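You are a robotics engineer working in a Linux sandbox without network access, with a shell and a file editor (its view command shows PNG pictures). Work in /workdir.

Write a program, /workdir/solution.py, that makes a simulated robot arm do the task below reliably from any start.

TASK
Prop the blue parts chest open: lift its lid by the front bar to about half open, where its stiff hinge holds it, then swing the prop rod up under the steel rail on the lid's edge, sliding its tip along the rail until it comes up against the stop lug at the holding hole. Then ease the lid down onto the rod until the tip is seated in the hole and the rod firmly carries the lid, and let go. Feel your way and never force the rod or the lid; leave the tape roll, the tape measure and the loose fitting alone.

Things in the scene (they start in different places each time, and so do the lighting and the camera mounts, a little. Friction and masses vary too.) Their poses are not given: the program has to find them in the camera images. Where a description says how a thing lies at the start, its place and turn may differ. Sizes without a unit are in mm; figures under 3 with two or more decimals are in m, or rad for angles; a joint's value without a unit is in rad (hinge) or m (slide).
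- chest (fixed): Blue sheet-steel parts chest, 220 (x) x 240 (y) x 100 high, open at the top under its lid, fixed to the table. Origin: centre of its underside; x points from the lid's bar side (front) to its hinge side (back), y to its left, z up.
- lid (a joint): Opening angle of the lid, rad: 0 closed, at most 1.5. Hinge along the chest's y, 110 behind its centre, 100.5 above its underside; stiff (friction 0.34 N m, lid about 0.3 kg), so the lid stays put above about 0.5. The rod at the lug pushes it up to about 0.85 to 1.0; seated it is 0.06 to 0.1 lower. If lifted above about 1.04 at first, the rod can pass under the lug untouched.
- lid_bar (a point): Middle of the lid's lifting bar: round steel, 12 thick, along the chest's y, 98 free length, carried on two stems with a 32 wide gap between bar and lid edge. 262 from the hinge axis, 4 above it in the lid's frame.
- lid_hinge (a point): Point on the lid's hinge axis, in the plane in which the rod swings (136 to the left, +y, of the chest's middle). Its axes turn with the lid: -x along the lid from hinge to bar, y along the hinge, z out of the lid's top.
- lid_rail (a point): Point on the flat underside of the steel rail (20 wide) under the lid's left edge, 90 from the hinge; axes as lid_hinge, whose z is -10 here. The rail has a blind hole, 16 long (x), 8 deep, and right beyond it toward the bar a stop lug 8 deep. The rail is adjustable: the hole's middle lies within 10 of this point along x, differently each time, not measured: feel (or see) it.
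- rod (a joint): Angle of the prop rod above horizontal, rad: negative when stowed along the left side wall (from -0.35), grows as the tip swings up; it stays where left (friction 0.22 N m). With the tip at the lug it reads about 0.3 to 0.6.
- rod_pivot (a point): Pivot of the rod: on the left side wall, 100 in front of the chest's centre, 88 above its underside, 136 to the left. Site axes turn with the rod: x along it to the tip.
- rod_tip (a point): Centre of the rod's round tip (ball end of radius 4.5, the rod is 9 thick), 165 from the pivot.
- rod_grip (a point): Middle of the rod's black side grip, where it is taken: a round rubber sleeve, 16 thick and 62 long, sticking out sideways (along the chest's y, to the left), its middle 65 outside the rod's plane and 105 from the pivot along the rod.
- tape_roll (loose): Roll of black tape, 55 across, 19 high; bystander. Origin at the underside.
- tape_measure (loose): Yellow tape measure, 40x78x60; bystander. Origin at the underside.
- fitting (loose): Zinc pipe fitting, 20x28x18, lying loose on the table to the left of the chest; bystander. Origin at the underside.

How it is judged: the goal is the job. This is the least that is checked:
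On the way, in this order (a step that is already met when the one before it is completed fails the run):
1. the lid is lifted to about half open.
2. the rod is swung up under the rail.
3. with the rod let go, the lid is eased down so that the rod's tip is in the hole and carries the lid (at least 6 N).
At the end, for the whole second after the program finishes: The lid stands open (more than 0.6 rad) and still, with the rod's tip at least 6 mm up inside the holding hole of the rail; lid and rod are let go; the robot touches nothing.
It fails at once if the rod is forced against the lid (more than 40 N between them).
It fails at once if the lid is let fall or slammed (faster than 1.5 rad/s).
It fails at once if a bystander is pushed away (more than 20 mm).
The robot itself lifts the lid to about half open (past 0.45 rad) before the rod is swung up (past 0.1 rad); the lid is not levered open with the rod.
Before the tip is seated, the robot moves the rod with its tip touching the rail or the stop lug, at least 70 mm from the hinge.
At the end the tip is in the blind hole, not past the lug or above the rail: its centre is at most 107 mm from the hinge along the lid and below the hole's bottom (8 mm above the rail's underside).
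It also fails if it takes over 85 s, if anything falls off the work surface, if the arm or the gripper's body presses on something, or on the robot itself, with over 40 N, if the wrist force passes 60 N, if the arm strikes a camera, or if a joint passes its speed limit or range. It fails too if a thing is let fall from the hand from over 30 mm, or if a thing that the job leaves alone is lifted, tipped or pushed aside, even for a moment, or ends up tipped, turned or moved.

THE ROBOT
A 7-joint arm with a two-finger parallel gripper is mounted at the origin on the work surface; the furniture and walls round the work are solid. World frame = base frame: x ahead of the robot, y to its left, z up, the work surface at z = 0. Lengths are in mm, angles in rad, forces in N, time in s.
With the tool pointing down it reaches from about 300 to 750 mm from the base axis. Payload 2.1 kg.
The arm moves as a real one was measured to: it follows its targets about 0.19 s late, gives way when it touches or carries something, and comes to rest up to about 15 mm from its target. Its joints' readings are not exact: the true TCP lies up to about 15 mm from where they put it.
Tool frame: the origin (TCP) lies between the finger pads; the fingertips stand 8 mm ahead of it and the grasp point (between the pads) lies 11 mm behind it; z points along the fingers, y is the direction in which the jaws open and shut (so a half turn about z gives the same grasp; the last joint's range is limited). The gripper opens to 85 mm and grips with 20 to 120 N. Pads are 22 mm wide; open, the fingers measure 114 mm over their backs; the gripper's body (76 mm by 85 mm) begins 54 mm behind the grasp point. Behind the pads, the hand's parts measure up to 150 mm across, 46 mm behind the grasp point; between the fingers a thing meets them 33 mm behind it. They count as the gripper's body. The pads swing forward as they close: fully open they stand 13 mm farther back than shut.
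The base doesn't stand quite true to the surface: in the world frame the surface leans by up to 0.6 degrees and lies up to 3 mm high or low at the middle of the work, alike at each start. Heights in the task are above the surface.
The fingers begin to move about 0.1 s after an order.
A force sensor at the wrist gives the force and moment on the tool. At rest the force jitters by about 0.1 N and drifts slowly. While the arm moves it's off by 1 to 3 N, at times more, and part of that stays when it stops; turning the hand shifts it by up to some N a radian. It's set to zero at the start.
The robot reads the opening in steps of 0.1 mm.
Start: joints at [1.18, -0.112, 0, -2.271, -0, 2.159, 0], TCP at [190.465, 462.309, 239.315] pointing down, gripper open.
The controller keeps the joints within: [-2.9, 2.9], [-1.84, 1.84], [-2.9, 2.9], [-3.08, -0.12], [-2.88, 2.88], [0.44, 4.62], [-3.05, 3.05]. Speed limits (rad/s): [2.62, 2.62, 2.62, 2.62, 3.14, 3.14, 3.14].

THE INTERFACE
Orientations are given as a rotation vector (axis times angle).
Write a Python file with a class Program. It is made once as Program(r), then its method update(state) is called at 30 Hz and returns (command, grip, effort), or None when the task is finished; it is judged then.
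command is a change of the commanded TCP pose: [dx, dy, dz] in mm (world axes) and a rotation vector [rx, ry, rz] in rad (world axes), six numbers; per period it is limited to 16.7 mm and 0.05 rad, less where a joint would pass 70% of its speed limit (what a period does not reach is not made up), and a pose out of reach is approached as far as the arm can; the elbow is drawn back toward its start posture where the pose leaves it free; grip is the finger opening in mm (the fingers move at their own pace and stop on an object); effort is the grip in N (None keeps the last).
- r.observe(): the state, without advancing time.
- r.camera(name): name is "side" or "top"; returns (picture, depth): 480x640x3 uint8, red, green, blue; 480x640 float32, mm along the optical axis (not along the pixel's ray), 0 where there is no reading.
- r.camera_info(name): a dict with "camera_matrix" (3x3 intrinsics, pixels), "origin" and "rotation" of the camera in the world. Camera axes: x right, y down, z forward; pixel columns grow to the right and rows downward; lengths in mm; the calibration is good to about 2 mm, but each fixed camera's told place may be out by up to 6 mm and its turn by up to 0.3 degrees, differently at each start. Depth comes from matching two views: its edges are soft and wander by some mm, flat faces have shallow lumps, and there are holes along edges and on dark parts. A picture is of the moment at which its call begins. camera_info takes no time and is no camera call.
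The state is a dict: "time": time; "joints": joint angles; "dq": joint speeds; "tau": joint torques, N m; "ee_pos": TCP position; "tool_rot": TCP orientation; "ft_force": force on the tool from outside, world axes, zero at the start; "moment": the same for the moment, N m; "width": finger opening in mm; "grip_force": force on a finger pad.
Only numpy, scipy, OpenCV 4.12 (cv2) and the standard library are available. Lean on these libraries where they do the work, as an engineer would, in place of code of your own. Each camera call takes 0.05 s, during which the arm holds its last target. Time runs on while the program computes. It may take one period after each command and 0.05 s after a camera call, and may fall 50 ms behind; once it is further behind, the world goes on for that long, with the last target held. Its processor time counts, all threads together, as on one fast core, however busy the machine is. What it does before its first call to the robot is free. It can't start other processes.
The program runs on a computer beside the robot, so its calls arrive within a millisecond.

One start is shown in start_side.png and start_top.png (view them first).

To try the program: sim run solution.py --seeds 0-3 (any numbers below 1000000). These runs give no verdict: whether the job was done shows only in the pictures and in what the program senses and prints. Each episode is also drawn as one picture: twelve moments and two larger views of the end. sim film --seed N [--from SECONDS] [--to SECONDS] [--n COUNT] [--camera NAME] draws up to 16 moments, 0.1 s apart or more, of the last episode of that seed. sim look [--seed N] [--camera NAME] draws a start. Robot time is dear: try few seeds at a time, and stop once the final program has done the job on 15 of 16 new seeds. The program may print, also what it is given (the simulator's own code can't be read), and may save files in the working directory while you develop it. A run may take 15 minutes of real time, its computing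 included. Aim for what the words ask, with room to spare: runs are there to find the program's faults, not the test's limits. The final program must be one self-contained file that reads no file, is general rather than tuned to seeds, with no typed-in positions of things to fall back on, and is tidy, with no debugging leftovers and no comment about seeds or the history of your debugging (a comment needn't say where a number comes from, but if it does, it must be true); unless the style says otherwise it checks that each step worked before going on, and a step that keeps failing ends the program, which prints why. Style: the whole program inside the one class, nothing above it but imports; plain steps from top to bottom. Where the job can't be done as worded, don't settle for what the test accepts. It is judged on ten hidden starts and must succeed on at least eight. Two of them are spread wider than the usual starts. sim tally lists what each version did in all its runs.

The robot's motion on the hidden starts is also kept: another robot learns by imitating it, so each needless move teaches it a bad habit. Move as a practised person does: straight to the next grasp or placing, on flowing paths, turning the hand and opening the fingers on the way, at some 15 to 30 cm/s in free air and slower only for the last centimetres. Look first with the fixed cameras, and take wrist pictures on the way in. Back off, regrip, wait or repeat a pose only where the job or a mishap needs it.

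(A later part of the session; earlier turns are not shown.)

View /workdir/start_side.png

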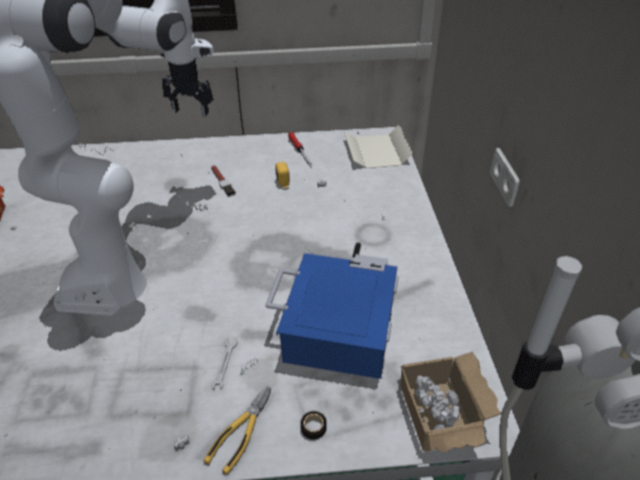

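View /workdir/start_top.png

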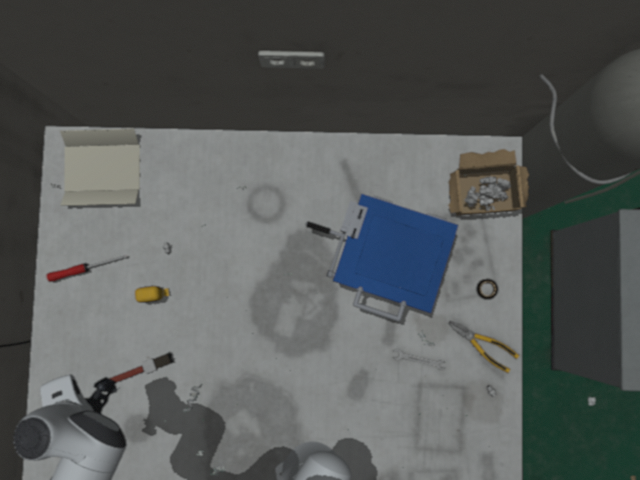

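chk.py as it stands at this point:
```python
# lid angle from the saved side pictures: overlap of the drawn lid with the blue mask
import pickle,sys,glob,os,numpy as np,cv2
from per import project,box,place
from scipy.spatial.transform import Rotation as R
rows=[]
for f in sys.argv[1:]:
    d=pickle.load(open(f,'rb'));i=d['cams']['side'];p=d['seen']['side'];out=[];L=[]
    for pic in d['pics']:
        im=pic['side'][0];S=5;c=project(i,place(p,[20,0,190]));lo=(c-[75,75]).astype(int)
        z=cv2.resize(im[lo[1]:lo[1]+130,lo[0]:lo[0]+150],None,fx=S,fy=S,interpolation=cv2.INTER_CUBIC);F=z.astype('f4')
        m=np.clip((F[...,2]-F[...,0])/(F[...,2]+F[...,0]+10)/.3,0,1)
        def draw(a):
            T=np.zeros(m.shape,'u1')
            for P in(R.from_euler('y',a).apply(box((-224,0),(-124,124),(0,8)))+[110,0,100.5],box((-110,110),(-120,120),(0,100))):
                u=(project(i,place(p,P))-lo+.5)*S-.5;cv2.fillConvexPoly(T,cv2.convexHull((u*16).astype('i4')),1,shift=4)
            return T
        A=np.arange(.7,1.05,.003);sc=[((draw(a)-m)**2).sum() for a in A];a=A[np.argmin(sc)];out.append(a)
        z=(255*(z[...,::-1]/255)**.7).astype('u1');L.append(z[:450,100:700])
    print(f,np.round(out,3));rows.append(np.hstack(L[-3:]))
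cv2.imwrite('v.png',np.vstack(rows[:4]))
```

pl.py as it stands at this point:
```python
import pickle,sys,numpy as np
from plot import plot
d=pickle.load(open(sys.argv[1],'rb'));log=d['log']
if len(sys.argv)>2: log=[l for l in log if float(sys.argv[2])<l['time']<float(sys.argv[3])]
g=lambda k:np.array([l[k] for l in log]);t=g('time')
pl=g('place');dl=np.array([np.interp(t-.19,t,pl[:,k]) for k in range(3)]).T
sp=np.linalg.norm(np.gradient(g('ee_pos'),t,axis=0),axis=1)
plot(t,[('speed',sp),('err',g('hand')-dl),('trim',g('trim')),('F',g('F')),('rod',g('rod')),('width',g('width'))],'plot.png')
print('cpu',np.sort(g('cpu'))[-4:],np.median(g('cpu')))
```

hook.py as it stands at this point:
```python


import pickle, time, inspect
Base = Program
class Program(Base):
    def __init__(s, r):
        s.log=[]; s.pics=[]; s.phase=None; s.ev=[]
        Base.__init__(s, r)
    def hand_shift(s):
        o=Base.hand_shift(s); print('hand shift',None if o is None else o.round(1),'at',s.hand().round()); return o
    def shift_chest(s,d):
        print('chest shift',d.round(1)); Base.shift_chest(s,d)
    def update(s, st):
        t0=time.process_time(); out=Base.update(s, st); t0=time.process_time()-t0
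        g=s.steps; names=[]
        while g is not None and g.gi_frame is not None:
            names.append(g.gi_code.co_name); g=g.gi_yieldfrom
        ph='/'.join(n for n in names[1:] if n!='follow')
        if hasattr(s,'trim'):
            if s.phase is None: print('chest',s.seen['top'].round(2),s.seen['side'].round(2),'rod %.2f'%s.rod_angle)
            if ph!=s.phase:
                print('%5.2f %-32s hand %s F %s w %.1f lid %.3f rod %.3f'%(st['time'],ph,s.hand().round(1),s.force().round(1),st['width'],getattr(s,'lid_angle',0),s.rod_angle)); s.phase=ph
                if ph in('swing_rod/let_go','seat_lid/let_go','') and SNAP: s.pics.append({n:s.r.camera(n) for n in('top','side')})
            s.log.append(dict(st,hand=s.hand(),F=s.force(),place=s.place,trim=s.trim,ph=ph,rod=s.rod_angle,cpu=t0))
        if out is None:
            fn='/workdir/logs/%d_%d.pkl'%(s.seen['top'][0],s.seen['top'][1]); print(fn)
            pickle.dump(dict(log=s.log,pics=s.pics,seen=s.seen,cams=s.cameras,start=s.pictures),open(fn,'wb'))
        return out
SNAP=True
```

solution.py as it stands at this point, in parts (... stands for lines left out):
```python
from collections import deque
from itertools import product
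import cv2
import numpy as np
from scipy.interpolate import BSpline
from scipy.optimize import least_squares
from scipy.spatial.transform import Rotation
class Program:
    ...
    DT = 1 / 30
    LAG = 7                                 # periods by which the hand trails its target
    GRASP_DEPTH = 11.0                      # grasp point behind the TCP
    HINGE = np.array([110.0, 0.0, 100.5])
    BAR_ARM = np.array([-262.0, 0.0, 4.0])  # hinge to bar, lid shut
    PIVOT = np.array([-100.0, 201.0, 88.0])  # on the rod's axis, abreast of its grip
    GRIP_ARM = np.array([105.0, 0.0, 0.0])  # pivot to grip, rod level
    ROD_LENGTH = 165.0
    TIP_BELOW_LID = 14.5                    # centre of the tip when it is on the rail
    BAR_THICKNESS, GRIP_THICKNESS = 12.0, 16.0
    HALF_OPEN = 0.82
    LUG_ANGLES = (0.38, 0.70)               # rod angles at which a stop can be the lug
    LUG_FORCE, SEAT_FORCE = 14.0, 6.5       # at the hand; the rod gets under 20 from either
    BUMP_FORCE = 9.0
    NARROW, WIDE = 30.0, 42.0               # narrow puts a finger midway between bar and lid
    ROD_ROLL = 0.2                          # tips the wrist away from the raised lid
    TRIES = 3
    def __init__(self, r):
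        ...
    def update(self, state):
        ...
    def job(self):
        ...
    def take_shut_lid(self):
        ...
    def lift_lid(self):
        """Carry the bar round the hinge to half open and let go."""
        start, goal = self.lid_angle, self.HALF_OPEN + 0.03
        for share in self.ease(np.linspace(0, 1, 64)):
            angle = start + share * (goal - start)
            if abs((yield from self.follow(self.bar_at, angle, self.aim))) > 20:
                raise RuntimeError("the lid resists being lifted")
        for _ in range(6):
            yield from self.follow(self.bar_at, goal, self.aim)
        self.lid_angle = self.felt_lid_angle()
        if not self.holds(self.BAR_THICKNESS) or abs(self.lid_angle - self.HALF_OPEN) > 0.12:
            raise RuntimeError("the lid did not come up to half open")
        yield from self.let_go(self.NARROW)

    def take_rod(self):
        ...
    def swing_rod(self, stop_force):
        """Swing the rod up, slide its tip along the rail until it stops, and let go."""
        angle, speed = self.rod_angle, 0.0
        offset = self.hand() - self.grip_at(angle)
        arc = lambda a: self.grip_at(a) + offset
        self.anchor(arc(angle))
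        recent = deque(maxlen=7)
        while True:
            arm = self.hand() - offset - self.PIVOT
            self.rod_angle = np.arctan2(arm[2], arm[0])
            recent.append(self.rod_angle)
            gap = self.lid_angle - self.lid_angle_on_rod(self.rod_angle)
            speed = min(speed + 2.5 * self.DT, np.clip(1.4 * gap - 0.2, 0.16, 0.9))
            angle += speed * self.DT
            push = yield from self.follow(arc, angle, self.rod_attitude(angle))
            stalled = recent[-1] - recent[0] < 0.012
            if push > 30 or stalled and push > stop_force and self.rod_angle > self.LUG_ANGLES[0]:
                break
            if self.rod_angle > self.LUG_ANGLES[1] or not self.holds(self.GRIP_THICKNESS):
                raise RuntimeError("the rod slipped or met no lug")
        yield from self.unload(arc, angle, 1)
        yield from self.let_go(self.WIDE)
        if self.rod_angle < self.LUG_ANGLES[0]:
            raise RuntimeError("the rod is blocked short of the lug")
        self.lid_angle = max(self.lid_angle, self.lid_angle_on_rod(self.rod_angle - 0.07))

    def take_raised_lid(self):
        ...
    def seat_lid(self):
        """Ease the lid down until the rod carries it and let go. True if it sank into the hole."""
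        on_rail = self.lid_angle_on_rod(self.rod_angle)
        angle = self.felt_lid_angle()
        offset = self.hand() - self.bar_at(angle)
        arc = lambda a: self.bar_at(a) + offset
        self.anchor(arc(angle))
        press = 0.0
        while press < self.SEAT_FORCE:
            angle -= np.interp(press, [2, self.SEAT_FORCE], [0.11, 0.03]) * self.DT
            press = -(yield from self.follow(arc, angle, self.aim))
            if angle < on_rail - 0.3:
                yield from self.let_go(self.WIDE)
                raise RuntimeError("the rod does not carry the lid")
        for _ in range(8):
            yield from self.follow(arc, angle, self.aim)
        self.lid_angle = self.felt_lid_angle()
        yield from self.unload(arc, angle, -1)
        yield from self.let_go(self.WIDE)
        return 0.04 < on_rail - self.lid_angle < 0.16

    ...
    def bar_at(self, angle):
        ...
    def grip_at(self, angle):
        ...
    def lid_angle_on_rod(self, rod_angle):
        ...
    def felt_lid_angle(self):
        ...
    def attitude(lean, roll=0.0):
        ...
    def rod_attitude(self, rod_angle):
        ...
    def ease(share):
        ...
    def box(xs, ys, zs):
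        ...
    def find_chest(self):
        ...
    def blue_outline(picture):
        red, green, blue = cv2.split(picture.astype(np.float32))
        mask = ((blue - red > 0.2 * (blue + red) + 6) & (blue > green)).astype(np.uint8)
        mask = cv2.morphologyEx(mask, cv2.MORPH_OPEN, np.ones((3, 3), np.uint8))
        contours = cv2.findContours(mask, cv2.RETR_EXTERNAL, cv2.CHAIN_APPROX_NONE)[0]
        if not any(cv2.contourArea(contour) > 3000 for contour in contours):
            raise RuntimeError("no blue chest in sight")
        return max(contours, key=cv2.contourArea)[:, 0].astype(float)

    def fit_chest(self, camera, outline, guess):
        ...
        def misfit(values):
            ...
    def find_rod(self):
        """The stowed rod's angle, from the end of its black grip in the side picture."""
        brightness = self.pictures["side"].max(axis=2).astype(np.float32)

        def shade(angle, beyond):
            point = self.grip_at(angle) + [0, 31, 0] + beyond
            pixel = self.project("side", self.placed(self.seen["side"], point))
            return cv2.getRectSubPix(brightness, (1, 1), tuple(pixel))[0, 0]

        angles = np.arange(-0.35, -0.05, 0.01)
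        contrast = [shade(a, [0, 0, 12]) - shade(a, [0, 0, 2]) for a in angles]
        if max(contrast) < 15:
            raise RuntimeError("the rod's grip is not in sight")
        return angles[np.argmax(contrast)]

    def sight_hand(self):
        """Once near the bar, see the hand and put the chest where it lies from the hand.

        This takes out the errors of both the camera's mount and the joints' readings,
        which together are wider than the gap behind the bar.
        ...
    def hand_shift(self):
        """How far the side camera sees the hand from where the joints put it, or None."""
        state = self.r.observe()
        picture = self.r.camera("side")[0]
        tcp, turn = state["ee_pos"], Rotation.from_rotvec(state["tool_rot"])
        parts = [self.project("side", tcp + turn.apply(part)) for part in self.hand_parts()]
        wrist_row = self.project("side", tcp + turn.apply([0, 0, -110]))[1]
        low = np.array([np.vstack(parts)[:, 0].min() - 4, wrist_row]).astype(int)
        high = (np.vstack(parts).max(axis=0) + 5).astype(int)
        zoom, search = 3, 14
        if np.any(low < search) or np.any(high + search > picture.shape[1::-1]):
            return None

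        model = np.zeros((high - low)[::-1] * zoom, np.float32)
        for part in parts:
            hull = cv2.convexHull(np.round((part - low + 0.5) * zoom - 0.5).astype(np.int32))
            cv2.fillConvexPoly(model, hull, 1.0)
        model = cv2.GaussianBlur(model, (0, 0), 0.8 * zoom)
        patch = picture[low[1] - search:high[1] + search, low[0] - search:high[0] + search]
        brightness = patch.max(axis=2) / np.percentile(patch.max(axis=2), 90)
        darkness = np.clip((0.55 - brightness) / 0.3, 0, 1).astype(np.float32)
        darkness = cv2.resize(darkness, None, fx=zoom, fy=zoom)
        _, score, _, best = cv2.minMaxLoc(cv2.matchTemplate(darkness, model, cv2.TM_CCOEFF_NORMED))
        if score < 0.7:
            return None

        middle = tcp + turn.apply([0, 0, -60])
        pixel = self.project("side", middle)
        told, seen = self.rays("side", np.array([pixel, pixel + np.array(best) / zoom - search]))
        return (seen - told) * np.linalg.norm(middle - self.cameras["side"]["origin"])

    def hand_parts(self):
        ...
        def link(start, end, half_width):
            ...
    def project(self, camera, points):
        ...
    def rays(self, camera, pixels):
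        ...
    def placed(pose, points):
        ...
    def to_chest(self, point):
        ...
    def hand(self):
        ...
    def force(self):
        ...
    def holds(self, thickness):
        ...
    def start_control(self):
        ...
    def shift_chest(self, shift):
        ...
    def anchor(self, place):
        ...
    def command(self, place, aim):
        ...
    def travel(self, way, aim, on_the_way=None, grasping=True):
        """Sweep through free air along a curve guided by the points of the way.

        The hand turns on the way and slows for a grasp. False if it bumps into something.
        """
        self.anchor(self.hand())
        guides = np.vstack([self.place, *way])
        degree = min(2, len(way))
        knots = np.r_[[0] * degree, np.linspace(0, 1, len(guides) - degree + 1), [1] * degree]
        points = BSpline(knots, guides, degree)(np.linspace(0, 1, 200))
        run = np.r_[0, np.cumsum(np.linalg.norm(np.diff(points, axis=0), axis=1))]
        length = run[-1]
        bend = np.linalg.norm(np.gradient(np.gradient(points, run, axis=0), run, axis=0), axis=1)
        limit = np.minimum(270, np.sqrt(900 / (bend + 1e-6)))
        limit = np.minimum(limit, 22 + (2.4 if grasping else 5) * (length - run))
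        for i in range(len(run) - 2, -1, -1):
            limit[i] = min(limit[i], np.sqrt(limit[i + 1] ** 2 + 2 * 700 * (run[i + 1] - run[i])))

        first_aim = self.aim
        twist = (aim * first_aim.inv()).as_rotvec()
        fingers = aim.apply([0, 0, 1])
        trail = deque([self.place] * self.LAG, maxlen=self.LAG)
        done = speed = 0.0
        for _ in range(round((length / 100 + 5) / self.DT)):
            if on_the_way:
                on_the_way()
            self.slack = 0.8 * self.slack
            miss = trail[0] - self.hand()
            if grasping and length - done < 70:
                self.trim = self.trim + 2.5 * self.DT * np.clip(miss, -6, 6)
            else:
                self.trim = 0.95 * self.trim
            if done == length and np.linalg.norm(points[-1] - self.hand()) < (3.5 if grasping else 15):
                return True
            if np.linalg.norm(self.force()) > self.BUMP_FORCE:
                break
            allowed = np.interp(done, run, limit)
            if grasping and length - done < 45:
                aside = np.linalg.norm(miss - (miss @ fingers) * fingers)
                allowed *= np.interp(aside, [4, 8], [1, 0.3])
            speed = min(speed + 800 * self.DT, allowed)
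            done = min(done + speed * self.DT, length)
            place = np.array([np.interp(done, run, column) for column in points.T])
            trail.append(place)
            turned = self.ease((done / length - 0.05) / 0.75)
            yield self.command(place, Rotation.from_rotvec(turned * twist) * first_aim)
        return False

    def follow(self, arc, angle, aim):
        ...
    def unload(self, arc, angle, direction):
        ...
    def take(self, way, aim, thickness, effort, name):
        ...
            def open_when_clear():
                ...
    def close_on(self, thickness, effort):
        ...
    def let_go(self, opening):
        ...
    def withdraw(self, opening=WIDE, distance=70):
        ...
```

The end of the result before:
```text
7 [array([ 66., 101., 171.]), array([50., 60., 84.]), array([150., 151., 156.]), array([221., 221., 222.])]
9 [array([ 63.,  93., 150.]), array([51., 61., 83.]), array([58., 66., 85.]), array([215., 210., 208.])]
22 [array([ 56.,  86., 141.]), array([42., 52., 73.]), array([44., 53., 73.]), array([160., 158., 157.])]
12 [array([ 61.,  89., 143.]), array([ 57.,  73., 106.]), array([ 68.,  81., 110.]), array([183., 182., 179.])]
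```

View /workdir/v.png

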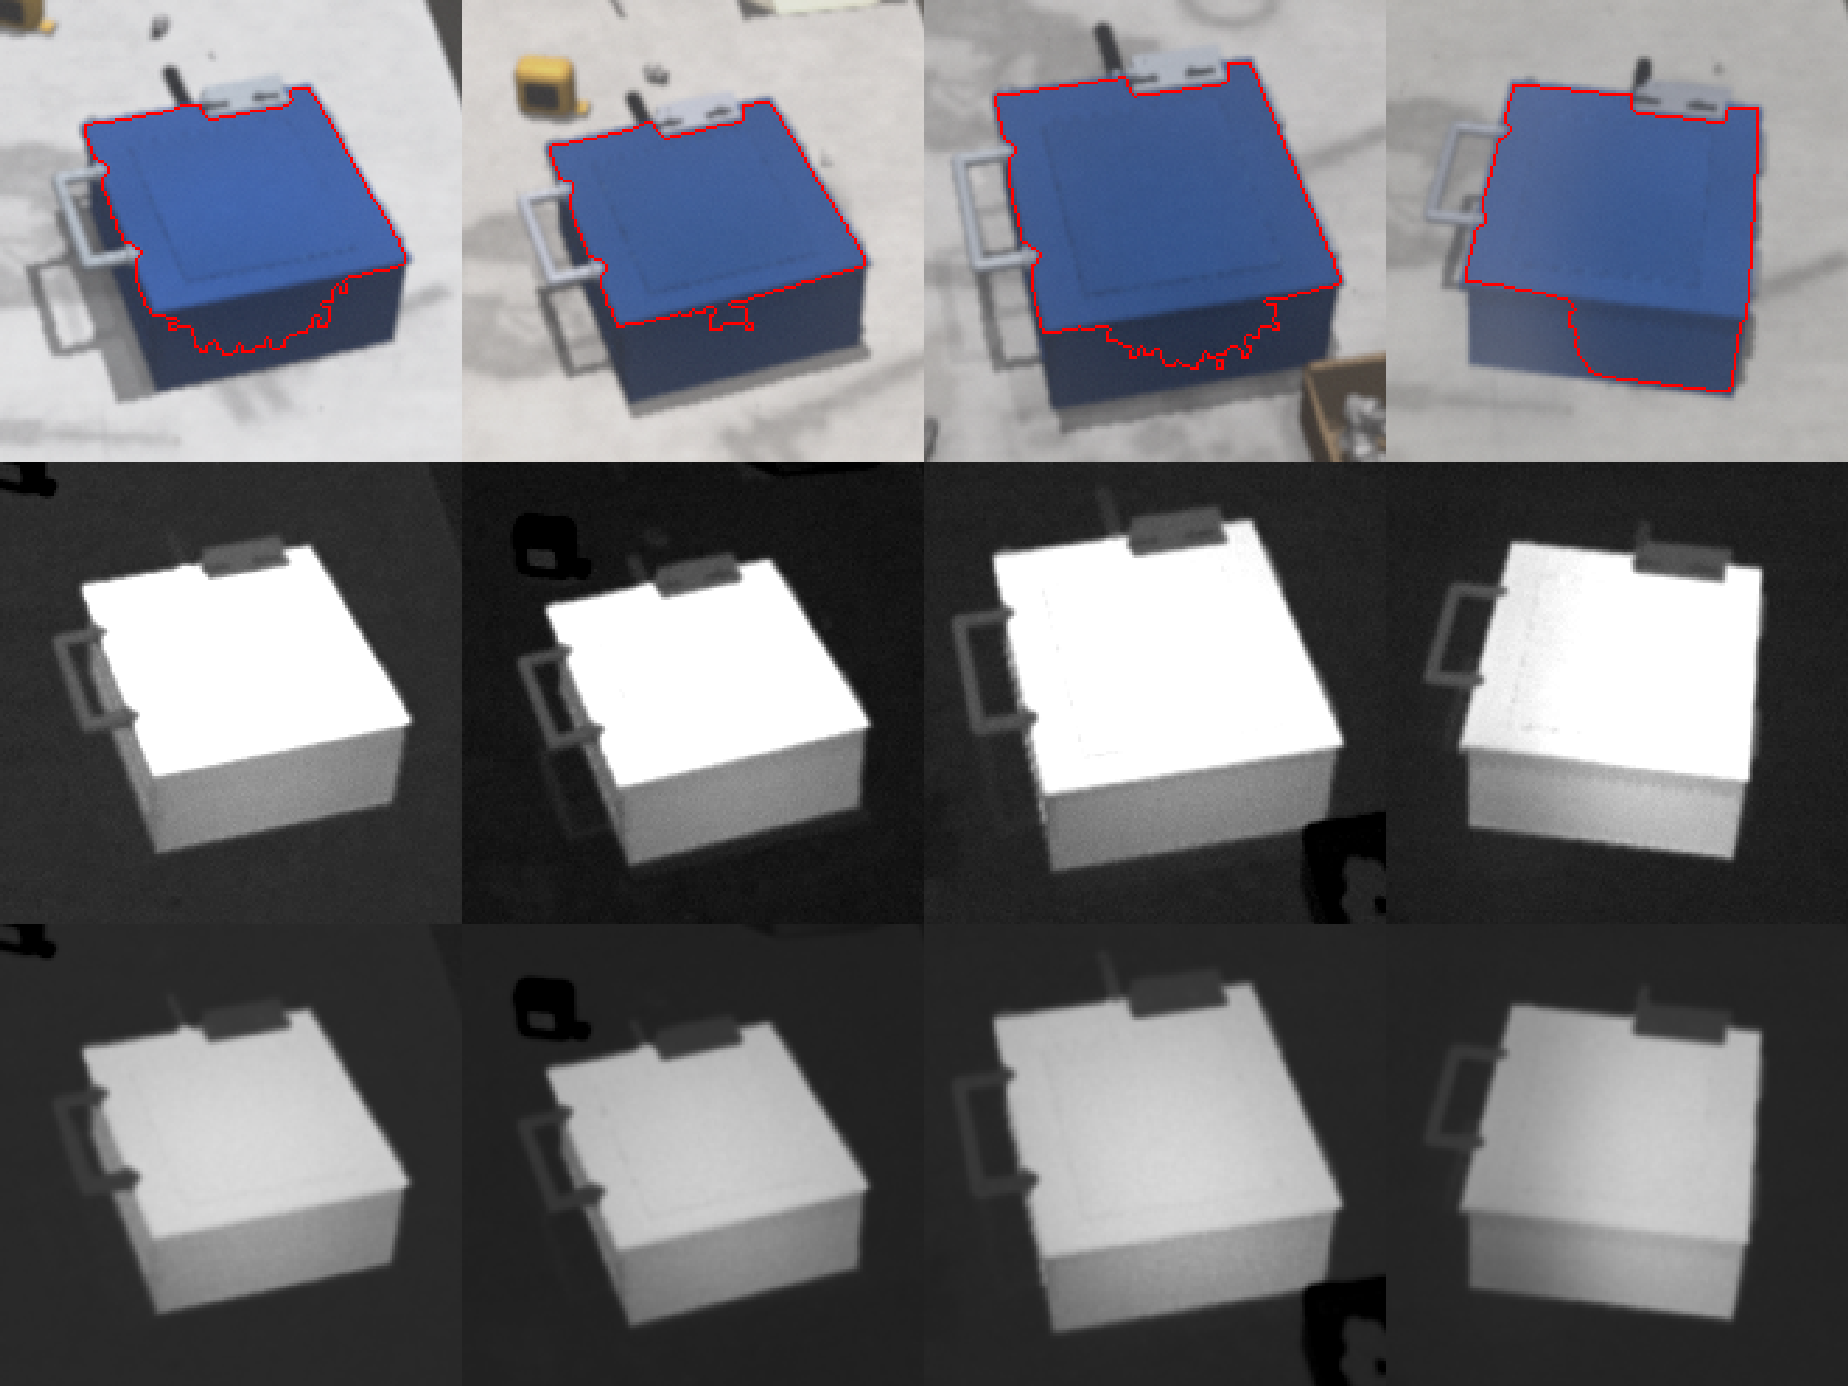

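```bash
cd /workdir; python3 - <<'E'
s=open('solution.py').read()
def rep(a,b):
    global s
    assert s.count(a)==1,a
    s=s.replace(a,b)
rep("""        red, green, blue = cv2.split(picture.astype(np.float32))
        mask = ((blue - red > 0.2 * (blue + red) + 6) & (blue > green)).astype(np.uint8)
""","""        picture = cv2.GaussianBlur(picture.astype(np.float32), (3, 3), 0.6)
        sample = picture[::8, ::8].reshape(-1, 3)
        white = np.median(sample[sample[:, 1] >= np.percentile(sample[:, 1], 70)], axis=0)
        red, green, blue = cv2.split(picture / white)
        mask = ((blue - red > 0.08 * (blue + red) + 0.02) & (blue > green)).astype(np.uint8)
""")
rep("""        brightness = patch.max(axis=2) / np.percentile(patch.max(axis=2), 90)
        darkness = np.clip((0.55 - brightness) / 0.3, 0, 1).astype(np.float32)
""","""        brightness = patch.max(axis=2)
        black, white = np.percentile(brightness, [5, 90])
        darkness = np.interp((brightness - black) / (white - black + 1), [0.12, 0.48], [1, 0])
""")
rep("cv2.resize(darkness, None","cv2.resize(darkness.astype(np.float32), None")
rep('''        """The stowed rod's angle, from the end of its black grip in the side picture."""
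''','''        """The stowed rod's angle, from the end of its black grip in the side picture.

        A grip that is hidden behind the lid there lies low, and comes out as such.
        """
''')
rep("""        angles = np.arange(-0.35, -0.05, 0.01)
        contrast = [shade(a, [0, 0, 12]) - shade(a, [0, 0, 2]) for a in angles]
        if max(contrast) < 15:
            raise RuntimeError("the rod's grip is not in sight")
        return angles[np.argmax(contrast)]
""","""        angles = np.arange(-0.35, -0.15, 0.01)
        contrast = [shade(a, [0, 0, 12]) - shade(a, [0, 0, 2]) for a in angles]
        return angles[np.argmax(contrast)] if max(contrast) > 25 else angles[0]
""")
rep("14.0, 6.5 ","17.0, 6.0 ")
rep("""            gap = self.lid_angle - self.lid_angle_on_rod(self.rod_angle)
            speed = min(speed + 2.5 * self.DT, np.clip(1.4 * gap - 0.2, 0.16, 0.9))
""","""            speed = min(speed + 3 * self.DT, np.clip(3.5 * (touch + 0.15 - angle), 0.22, 1.0))
""")
rep("""        recent = deque(maxlen=7)
""","""        swing = np.linspace(0, 0.6, 30)
        touch = np.interp(self.lid_angle, [self.lid_angle_on_rod(a) for a in swing], swing)
        recent = deque(maxlen=7)
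""")
rep("[0.11, 0.03]","[0.13, 0.05]")
rep("for _ in range(8):","for _ in range(self.LAG):")
rep("for _ in range(6):","for _ in range(self.LAG):")
rep("if np.linalg.norm(self.force()) > self.BUMP_FORCE:","if np.linalg.norm(self.force()) > self.BUMP_FORCE and (grasping or done > 40):")
rep("        if score < 0.7:","        self.score = score\n        if score < 0.7:")
open('solution.py','w').write(s)
E
sed -i "s/'at',s.hand().round())/'at',s.hand().round(),'score',getattr(s,'score',0))/" hook.py
python3 pt.py; rm logs/*; cat solution.py hook.py > dev.py; sim run dev.py --seeds 6-9 ;python3 chk.py logs/*; python3 pl.py $(ls logs/* | tail -1)
```

View /workdir/plot.png

```text
0 571 -193 0.08 3.0 1.8 -0.004 rod -0.350 [ 0.88  0.2   0.86 -0.7 ]
1 580 -3 -0.29 -7.3 0.0 -0.001 rod -0.270 [ 0.88  0.4   0.88 -0.8 ]
2 602 -32 0.32 7.0 -14.1 -0.011 rod -0.330 [ 0.87  0.3   0.81 -0.8 ]
3 582 -44 -0.24 -1.7 5.7 -0.003 rod -0.290 [ 0.88  0.2   0.86 -0.3 ]
4 578 -134 -0.25 5.1 -6.0 0.005 rod -0.330 [ 0.88  0.2   0.88 -0.5 ]
5 595 -81 -0.12 -0.4 3.7 0.003 rod -0.330 [ 0.88  0.2   0.89 -0.4 ]
6 566 -132 -0.05 4.0 8.0 -0.003 rod -0.310 [ 0.87  0.1   0.9  -0.5 ]
7 616 -21 0.20 -12.3 1.5 -0.005 rod -0.270 [ 0.87  0.3   0.85 -1.  ]
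8 572 28 -0.15 -6.1 2.5 -0.004 rod -0.270 [ 0.88  0.3   0.91 -0.9 ]
9 575 42 0.21 2.7 -7.3 -0.008 rod -0.350 [ 0.88  0.2   0.86 -1.2 ]
10 565 -96 -0.28 9.8 4.7 -0.006 rod -0.230 [ 0.87  0.2   0.89 -0.4 ]
11 572 61 -0.19 -6.2 -2.7 0.001 rod -0.350 [ 0.87  0.1   0.89 -0.9 ]
12 591 -66 -0.20 -0.9 5.4 -0.001 rod -0.350 [ 0.88  0.3   0.89 -0.3 ]
13 572 -112 -0.13 -7.4 0.1 -0.003 rod -0.260 [ 0.87  0.3   0.89 -0.4 ]
14 592 -35 0.26 -0.6 -11.2 -0.008 rod -0.320 [ 0.87  0.4   0.83 -0.7 ]
15 571 16 -0.27 -1.4 -4.3 -0.008 rod -0.350 [ 0.86  0.2   0.87 -1.3 ]
16 574 -163 -0.07 4.8 2.2 -0.003 rod -0.350 [ 0.87  0.4   0.89 -0.2 ]
17 595 -10 -0.06 1.2 -11.6 -0.004 rod -0.340 [ 0.87  0.2   0.91 -0.6 ]
18 568 70 -0.25 -4.4 2.0 -0.002 rod -0.290 [ 0.89 -0.    0.9  -0.6 ]
19 598 -94 -0.26 -1.3 -8.7 -0.001 rod -0.300 [ 0.87  0.1   0.89 -0.6 ]
20 576 -121 0.04 2.7 0.3 0.000 rod -0.350 [ 0.88  0.4   0.9  -0.4 ]
21 588 -107 -0.24 -11.0 -11.2 -0.005 rod -0.290 [ 0.87  0.6   0.89 -0.6 ]
22 567 -203 0.12 -0.9 4.4 0.000 rod -0.230 [ 0.88  0.1   0.86 -0.5 ]
23 578 -134 -0.23 -4.8 1.7 0.004 rod -0.260 [ 0.87  0.3   0.87 -0.3 ]
24 551 -173 0.03 4.4 -16.0 -0.002 rod -0.340 [ 0.87  0.3   0.89 -0.5 ]
25 587 -139 -0.06 6.8 8.5 -0.006 rod -0.350 [ 0.87  0.1   0.9  -0.3 ]
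26 580 -123 0.16 4.7 -8.0 -0.000 rod -0.310 [ 0.88  0.1   0.87 -0.9 ]
27 608 -40 -0.27 -0.4 -8.7 -0.023 rod -0.350 [ 0.87  0.1   0.9  -1.1 ]
28 543 -191 -0.08 -3.1 5.3 -0.016 rod -0.280 [ 0.88  0.3   0.9  -0.5 ]
29 585 -59 -0.12 3.7 1.7 -0.008 rod -0.350 [ 0.88 -0.1   0.89 -0.6 ]
[-0.34069395 -1.66286406 -0.00401494] [5.32529438e+00 6.81276140e+00 5.57175707e-03]
seed 6: ran (22.22 s)
  peaks (forces smoothed over 0.04 s; joint_speed as a share of its limit): {'wrist_N': 26.15, 'joint_speed': 0.34}
  printed:
    chest [ 5.6590e+02 -1.3246e+02 -5.0000e-02] [ 5.6988e+02 -1.2442e+02 -6.0000e-02] rod -0.31
     0.00 take_shut_lid/travel             hand [-409.6  568.7  248.3] F [0. 0. 0.] w 85.3 lid 0.000 rod -0.310
    hand shift [0.4 3.5 4.4] at [-178.   43.  237.] score 0.862561047077179
    chest shift [ 2.  -3.5  0.1]
     3.85 take_shut_lid/close_on           hand [-150.9   -1.9  106.9] F [0. 0. 0.] w 30.0 lid 0.000 rod -0.310
    chest shift [ 0.1 -1.3 -0.1]
     4.18 lift_lid                         hand [-152.    -0.   104.5] F [-1.8  1.   2.4] w 11.2 lid 0.000 rod -0.310
     6.55 lift_lid/let_go                  hand [-70.3  -1.6 295.2] F [-3.7  0.4  0. ] w 11.2 lid 0.797 rod -0.310
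     6.78 take_rod/take/travel             hand [-68.   -1.6 297.3] F [0.1 0.5 0.3] w 29.0 lid 0.797 rod -0.310
     9.75 take_rod/take/close_on           hand [-2.000e-01  2.013e+02  5.920e+01] F [0. 0. 0.] w 42.0 lid 0.797 rod -0.310
    10.12 swing_rod                        hand [  3.3 200.8  56.5] F [-2.   1.2  2.7] w 15.0 lid 0.797 rod -0.310
    13.12 swing_rod/unload                 hand [ -6.  203.8 138.2] F [ 16.2   0.6 -14.7] w 14.9 lid 0.797 rod 0.501
    13.92 swing_rod/let_go                 hand [ -5.6 203.8 137.5] F [ 2.7  1.1 -0.9] w 14.9 lid 0.797 rod 0.501
    14.28 take_raised_lid/take/travel      hand [ -5.9 203.6 136.4] F [0.1 0.2 0.4] w 38.1 lid 0.931 rod 0.501
    17.02 take_raised_lid/take/close_on    hand [-42.    0.9 315.9] F [0. 0. 0.] w 42.0 lid 0.931 rod 0.501
    17.42 seat_lid                         hand [-4.41e+01 -1.00e-01  3.14e+02] F [-0.   0.9 -0.3] w 11.2 lid 0.931 rod 0.501
    19.02 seat_lid/unload                  hand [-6.330e+01  2.000e-01  2.983e+02] F [ 4.2 -0.   5.1] w 11.2 lid 0.833 rod 0.501
    19.72 seat_lid/let_go                  hand [-6.26e+01  2.00e-01  2.99e+02] F [ 3.5 -0.4  0.5] w 11.2 lid 0.833 rod 0.501
    20.12 withdraw/travel                  hand [-62.5   0.7 298.7] F [0.1 0.8 0.3] w 39.4 lid 0.833 rod 0.501
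    Done: the lid rests on the rod at 0.83 rad.
    20.82                                  hand [-59.1  -0.9 357.7] F [-0.3  0.   1.3] w 42.0 lid 0.833 rod 0.501
    /workdir/logs/565_-132.pkl
seed 7: ran (22.18 s)
  peaks (forces smoothed over 0.04 s; joint_speed as a share of its limit): {'wrist_N': 22.46, 'joint_speed': 0.26}
  printed:
    chest [ 5.7199e+02  2.8020e+01 -1.5000e-01] [ 5.6589e+02  3.0470e+01 -1.6000e-01] rod -0.27
     0.00 take_shut_lid/travel             hand [-440.5  369.5  248.3] F [0. 0. 0.] w 85.3 lid 0.000 rod -0.270
    hand shift [-10.    1.    2.5] at [-182.   32.  238.] score 0.8740399479866028
    chest shift [ 7.3 -1.2 -0.2]
     3.32 take_shut_lid/close_on           hand [-150.    -0.5  106.6] F [0. 0. 0.] w 30.0 lid 0.000 rod -0.270
    chest shift [ 0.  -0.2  0.5]
     3.65 lift_lid                         hand [-152.    -0.   104.5] F [-1.9 -0.3  1.9] w 11.2 lid 0.000 rod -0.270
     6.02 lift_lid/let_go                  hand [-70.2  -2.3 294.4] F [-4.3 -0.3  0.3] w 11.1 lid 0.797 rod -0.270
     6.25 take_rod/take/travel             hand [-67.5  -2.6 296.5] F [-0.7  0.5 -0. ] w 29.0 lid 0.797 rod -0.270
     9.22 take_rod/take/close_on           hand [  1.5 201.2  63.1] F [0. 0. 0.] w 42.0 lid 0.797 rod -0.270
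     9.58 swing_rod                        hand [  3.2 200.9  60.5] F [-2.   0.1  2. ] w 15.0 lid 0.797 rod -0.270
    13.08 swing_rod/unload                 hand [-12.8 203.8 148.7] F [ 15.2   3.3 -12.5] w 14.8 lid 0.797 rod 0.615
    13.88 swing_rod/let_go                 hand [-12.4 203.8 148.1] F [3.8 0.1 0.1] w 14.8 lid 0.797 rod 0.615
    14.25 take_raised_lid/take/travel      hand [-12.7 203.6 146.8] F [-0.8 -0.3  0.9] w 38.1 lid 0.959 rod 0.615
    17.15 take_raised_lid/take/close_on    hand [-39.8  -0.7 319.3] F [0. 0. 0.] w 42.0 lid 0.959 rod 0.615
    17.55 seat_lid                         hand [-39.8  -0.5 319.2] F [-0.8 -0.2  0.5] w 11.1 lid 0.959 rod 0.615
    19.02 seat_lid/unload                  hand [-5.560e+01 -1.000e-01  3.072e+02] F [ 4.9 -0.2  4.7] w 11.1 lid 0.871 rod 0.615
    19.68 seat_lid/let_go                  hand [-5.510e+01 -1.000e-01  3.077e+02] F [3.5 1.  0. ] w 11.1 lid 0.871 rod 0.615
    20.08 withdraw/travel                  hand [-5.530e+01 -3.000e-01  3.075e+02] F [-0.   0.1  0.4] w 39.4 lid 0.871 rod 0.615
    Done: the lid rests on the rod at 0.87 rad.
    20.78                                  hand [-51.6  -0.6 366.5] F [0.1 0.1 1.3] w 42.0 lid 0.871 rod 0.615
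    /workdir/logs/571_28.pkl
seed 8: ran (22.02 s)
  peaks (forces smoothed over 0.04 s; joint_speed as a share of its limit): {'wrist_N': 26.47, 'joint_speed': 0.34}
  printed:
    chest [5.7509e+02 4.1890e+01 2.1000e-01] [5.7781e+02 3.4560e+01 2.0000e-01] rod -0.35
     0.00 take_shut_lid/travel             hand [-291.5  493.7  248.3] F [0. 0. 0.] w 85.3 lid 0.000 rod -0.350
    hand shift [-4.8 -2.2 -2.6] at [-170.   42.  237.] score 0.8229135870933533
    chest shift [ 6.2  0.9 -0.2]
     3.45 take_shut_lid/close_on           hand [-150.5   -1.7  107. ] F [0. 0. 0.] w 30.0 lid 0.000 rod -0.350
    chest shift [-0.1 -1.1  0.3]
     3.78 lift_lid                         hand [-152.    -0.   104.5] F [-0.9  0.5  1.1] w 11.2 lid 0.000 rod -0.350
     6.15 lift_lid/let_go                  hand [-70.2  -1.4 295.1] F [-3.8  0.2  0.3] w 11.2 lid 0.797 rod -0.350
     6.38 take_rod/take/travel             hand [-67.6  -1.8 297.2] F [ 0.5  0.4 -0.2] w 29.0 lid 0.797 rod -0.350
     9.38 take_rod/take/close_on           hand [ -1.3 201.2  54.7] F [0. 0. 0.] w 42.0 lid 0.797 rod -0.350
     9.75 swing_rod                        hand [  0.5 200.6  52.6] F [-2.8 -0.5  2.2] w 15.0 lid 0.797 rod -0.350
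    12.92 swing_rod/unload                 hand [ -9.4 203.3 140.9] F [ 16.2   0.7 -15.5] w 14.9 lid 0.797 rod 0.533
    13.72 swing_rod/let_go                 hand [ -9.1 203.3 140.2] F [ 3.1  1.1 -1.2] w 14.9 lid 0.797 rod 0.533
    14.08 take_raised_lid/take/travel      hand [ -9.6 203.  138.4] F [-0.4  0.4 -0.4] w 38.2 lid 0.943 rod 0.533
    16.82 take_raised_lid/take/close_on    hand [-40.3   1.1 317.3] F [0. 0. 0.] w 42.0 lid 0.943 rod 0.533
    17.22 seat_lid                         hand [-4.170e+01  1.000e-01  3.156e+02] F [-0.3  0.3 -0.2] w 11.2 lid 0.943 rod 0.533
    18.82 seat_lid/unload                  hand [-6.010e+01  3.000e-01  3.012e+02] F [ 4.5 -0.1  5. ] w 11.2 lid 0.849 rod 0.533
    19.52 seat_lid/let_go                  hand [-59.5   0.4 301.8] F [ 3.4 -0.2  0.4] w 11.2 lid 0.849 rod 0.533
    19.92 withdraw/travel                  hand [-5.990e+01  1.000e-01  3.009e+02] F [-0.1  0.1 -0.1] w 39.4 lid 0.849 rod 0.533
    Done: the lid rests on the rod at 0.85 rad.
    20.62                                  hand [-56.5  -1.7 359.7] F [ 0.  -0.   0.6] w 42.0 lid 0.849 rod 0.533
    /workdir/logs/575_41.pkl
seed 9: ran (22.18 s)
  peaks (forces smoothed over 0.04 s; joint_speed as a share of its limit): {'wrist_N': 26.93, 'joint_speed': 0.36}
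  printed:
    chest [ 6.1592e+02 -2.0940e+01  2.0000e-01] [ 6.0363e+02 -1.9440e+01  2.0000e-01] rod -0.27
     0.00 take_shut_lid/travel             hand [-314.9  556.2  248.3] F [0. 0. 0.] w 85.3 lid 0.000 rod -0.270
    hand shift [-10.9   1.2   2.4] at [-173.   44.  238.] score 0.9116372466087341
    chest shift [ 4.2 -3.3 -0.3]
     3.72 take_shut_lid/close_on           hand [-150.8   -2.   106.5] F [0. 0. 0.] w 30.0 lid 0.000 rod -0.270
    chest shift [-0.9 -0.8 -0.2]
     4.05 lift_lid                         hand [-152.     0.   104.5] F [-1.8  0.7  2.9] w 11.2 lid 0.000 rod -0.270
     6.42 lift_lid/let_go                  hand [-70.   -1.1 295.4] F [-3.7  0.7 -0.1] w 11.2 lid 0.798 rod -0.270
     6.65 take_rod/take/travel             hand [-67.6  -1.5 297.3] F [ 0.   0.5 -0.2] w 29.0 lid 0.798 rod -0.270
     9.62 take_rod/take/close_on           hand [  0.4 201.1  62.9] F [0. 0. 0.] w 42.0 lid 0.798 rod -0.270
     9.98 swing_rod                        hand [  3.5 200.7  60.6] F [-2.5  0.6  1.4] w 15.0 lid 0.798 rod -0.270
    12.88 swing_rod/unload                 hand [ -5.4 203.7 136. ] F [ 16.5   0.  -15. ] w 14.9 lid 0.798 rod 0.474
    13.68 swing_rod/let_go                 hand [ -5.  203.7 135.2] F [ 3.1  0.4 -1.6] w 14.9 lid 0.798 rod 0.474
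    14.05 take_raised_lid/take/travel      hand [ -5.2 203.6 134.5] F [ 0.2 -0.2  0.2] w 38.1 lid 0.918 rod 0.474
    16.92 take_raised_lid/take/close_on    hand [-43.2  -0.5 312.5] F [0. 0. 0.] w 42.0 lid 0.918 rod 0.474
    17.32 seat_lid                         hand [-45.7  -1.  311.2] F [-1.   0.3  0.5] w 11.2 lid 0.918 rod 0.474
    19.02 seat_lid/unload                  hand [-66.6  -0.7 293.8] F [ 4.4 -0.2  5.3] w 11.2 lid 0.816 rod 0.474
    19.68 seat_lid/let_go                  hand [-66.   -0.7 294.6] F [ 4.  -1.4 -0.2] w 11.2 lid 0.816 rod 0.474
    20.08 withdraw/travel                  hand [-66.9   0.4 294.3] F [-0.1  0.5  0.2] w 39.4 lid 0.816 rod 0.474
    Done: the lid rests on the rod at 0.82 rad.
    20.78                                  hand [-6.360e+01  1.000e-01  3.537e+02] F [-0.1  0.1  1.2] w 42.0 lid 0.816 rod 0.474
    /workdir/logs/615_-20.pkl
seed 6 drawn, picture: /workdir/pics/film_50_6.png
seed 7 drawn, picture: /workdir/pics/film_50_7.png
seed 8 drawn, picture: /workdir/pics/film_50_8.png
seed 9 drawn, picture: /workdir/pics/film_50_9.png
4 run
logs/565_-132.pkl [0.883 0.82  0.823]
logs/571_28.pkl [0.913 0.85  0.85 ]
logs/575_41.pkl [0.91  0.844 0.841]
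logs/615_-20.pkl [0.877 0.82  0.814]
cpu [0.0026899  0.00273409 0.02953014 0.118742  ] 0.0
```

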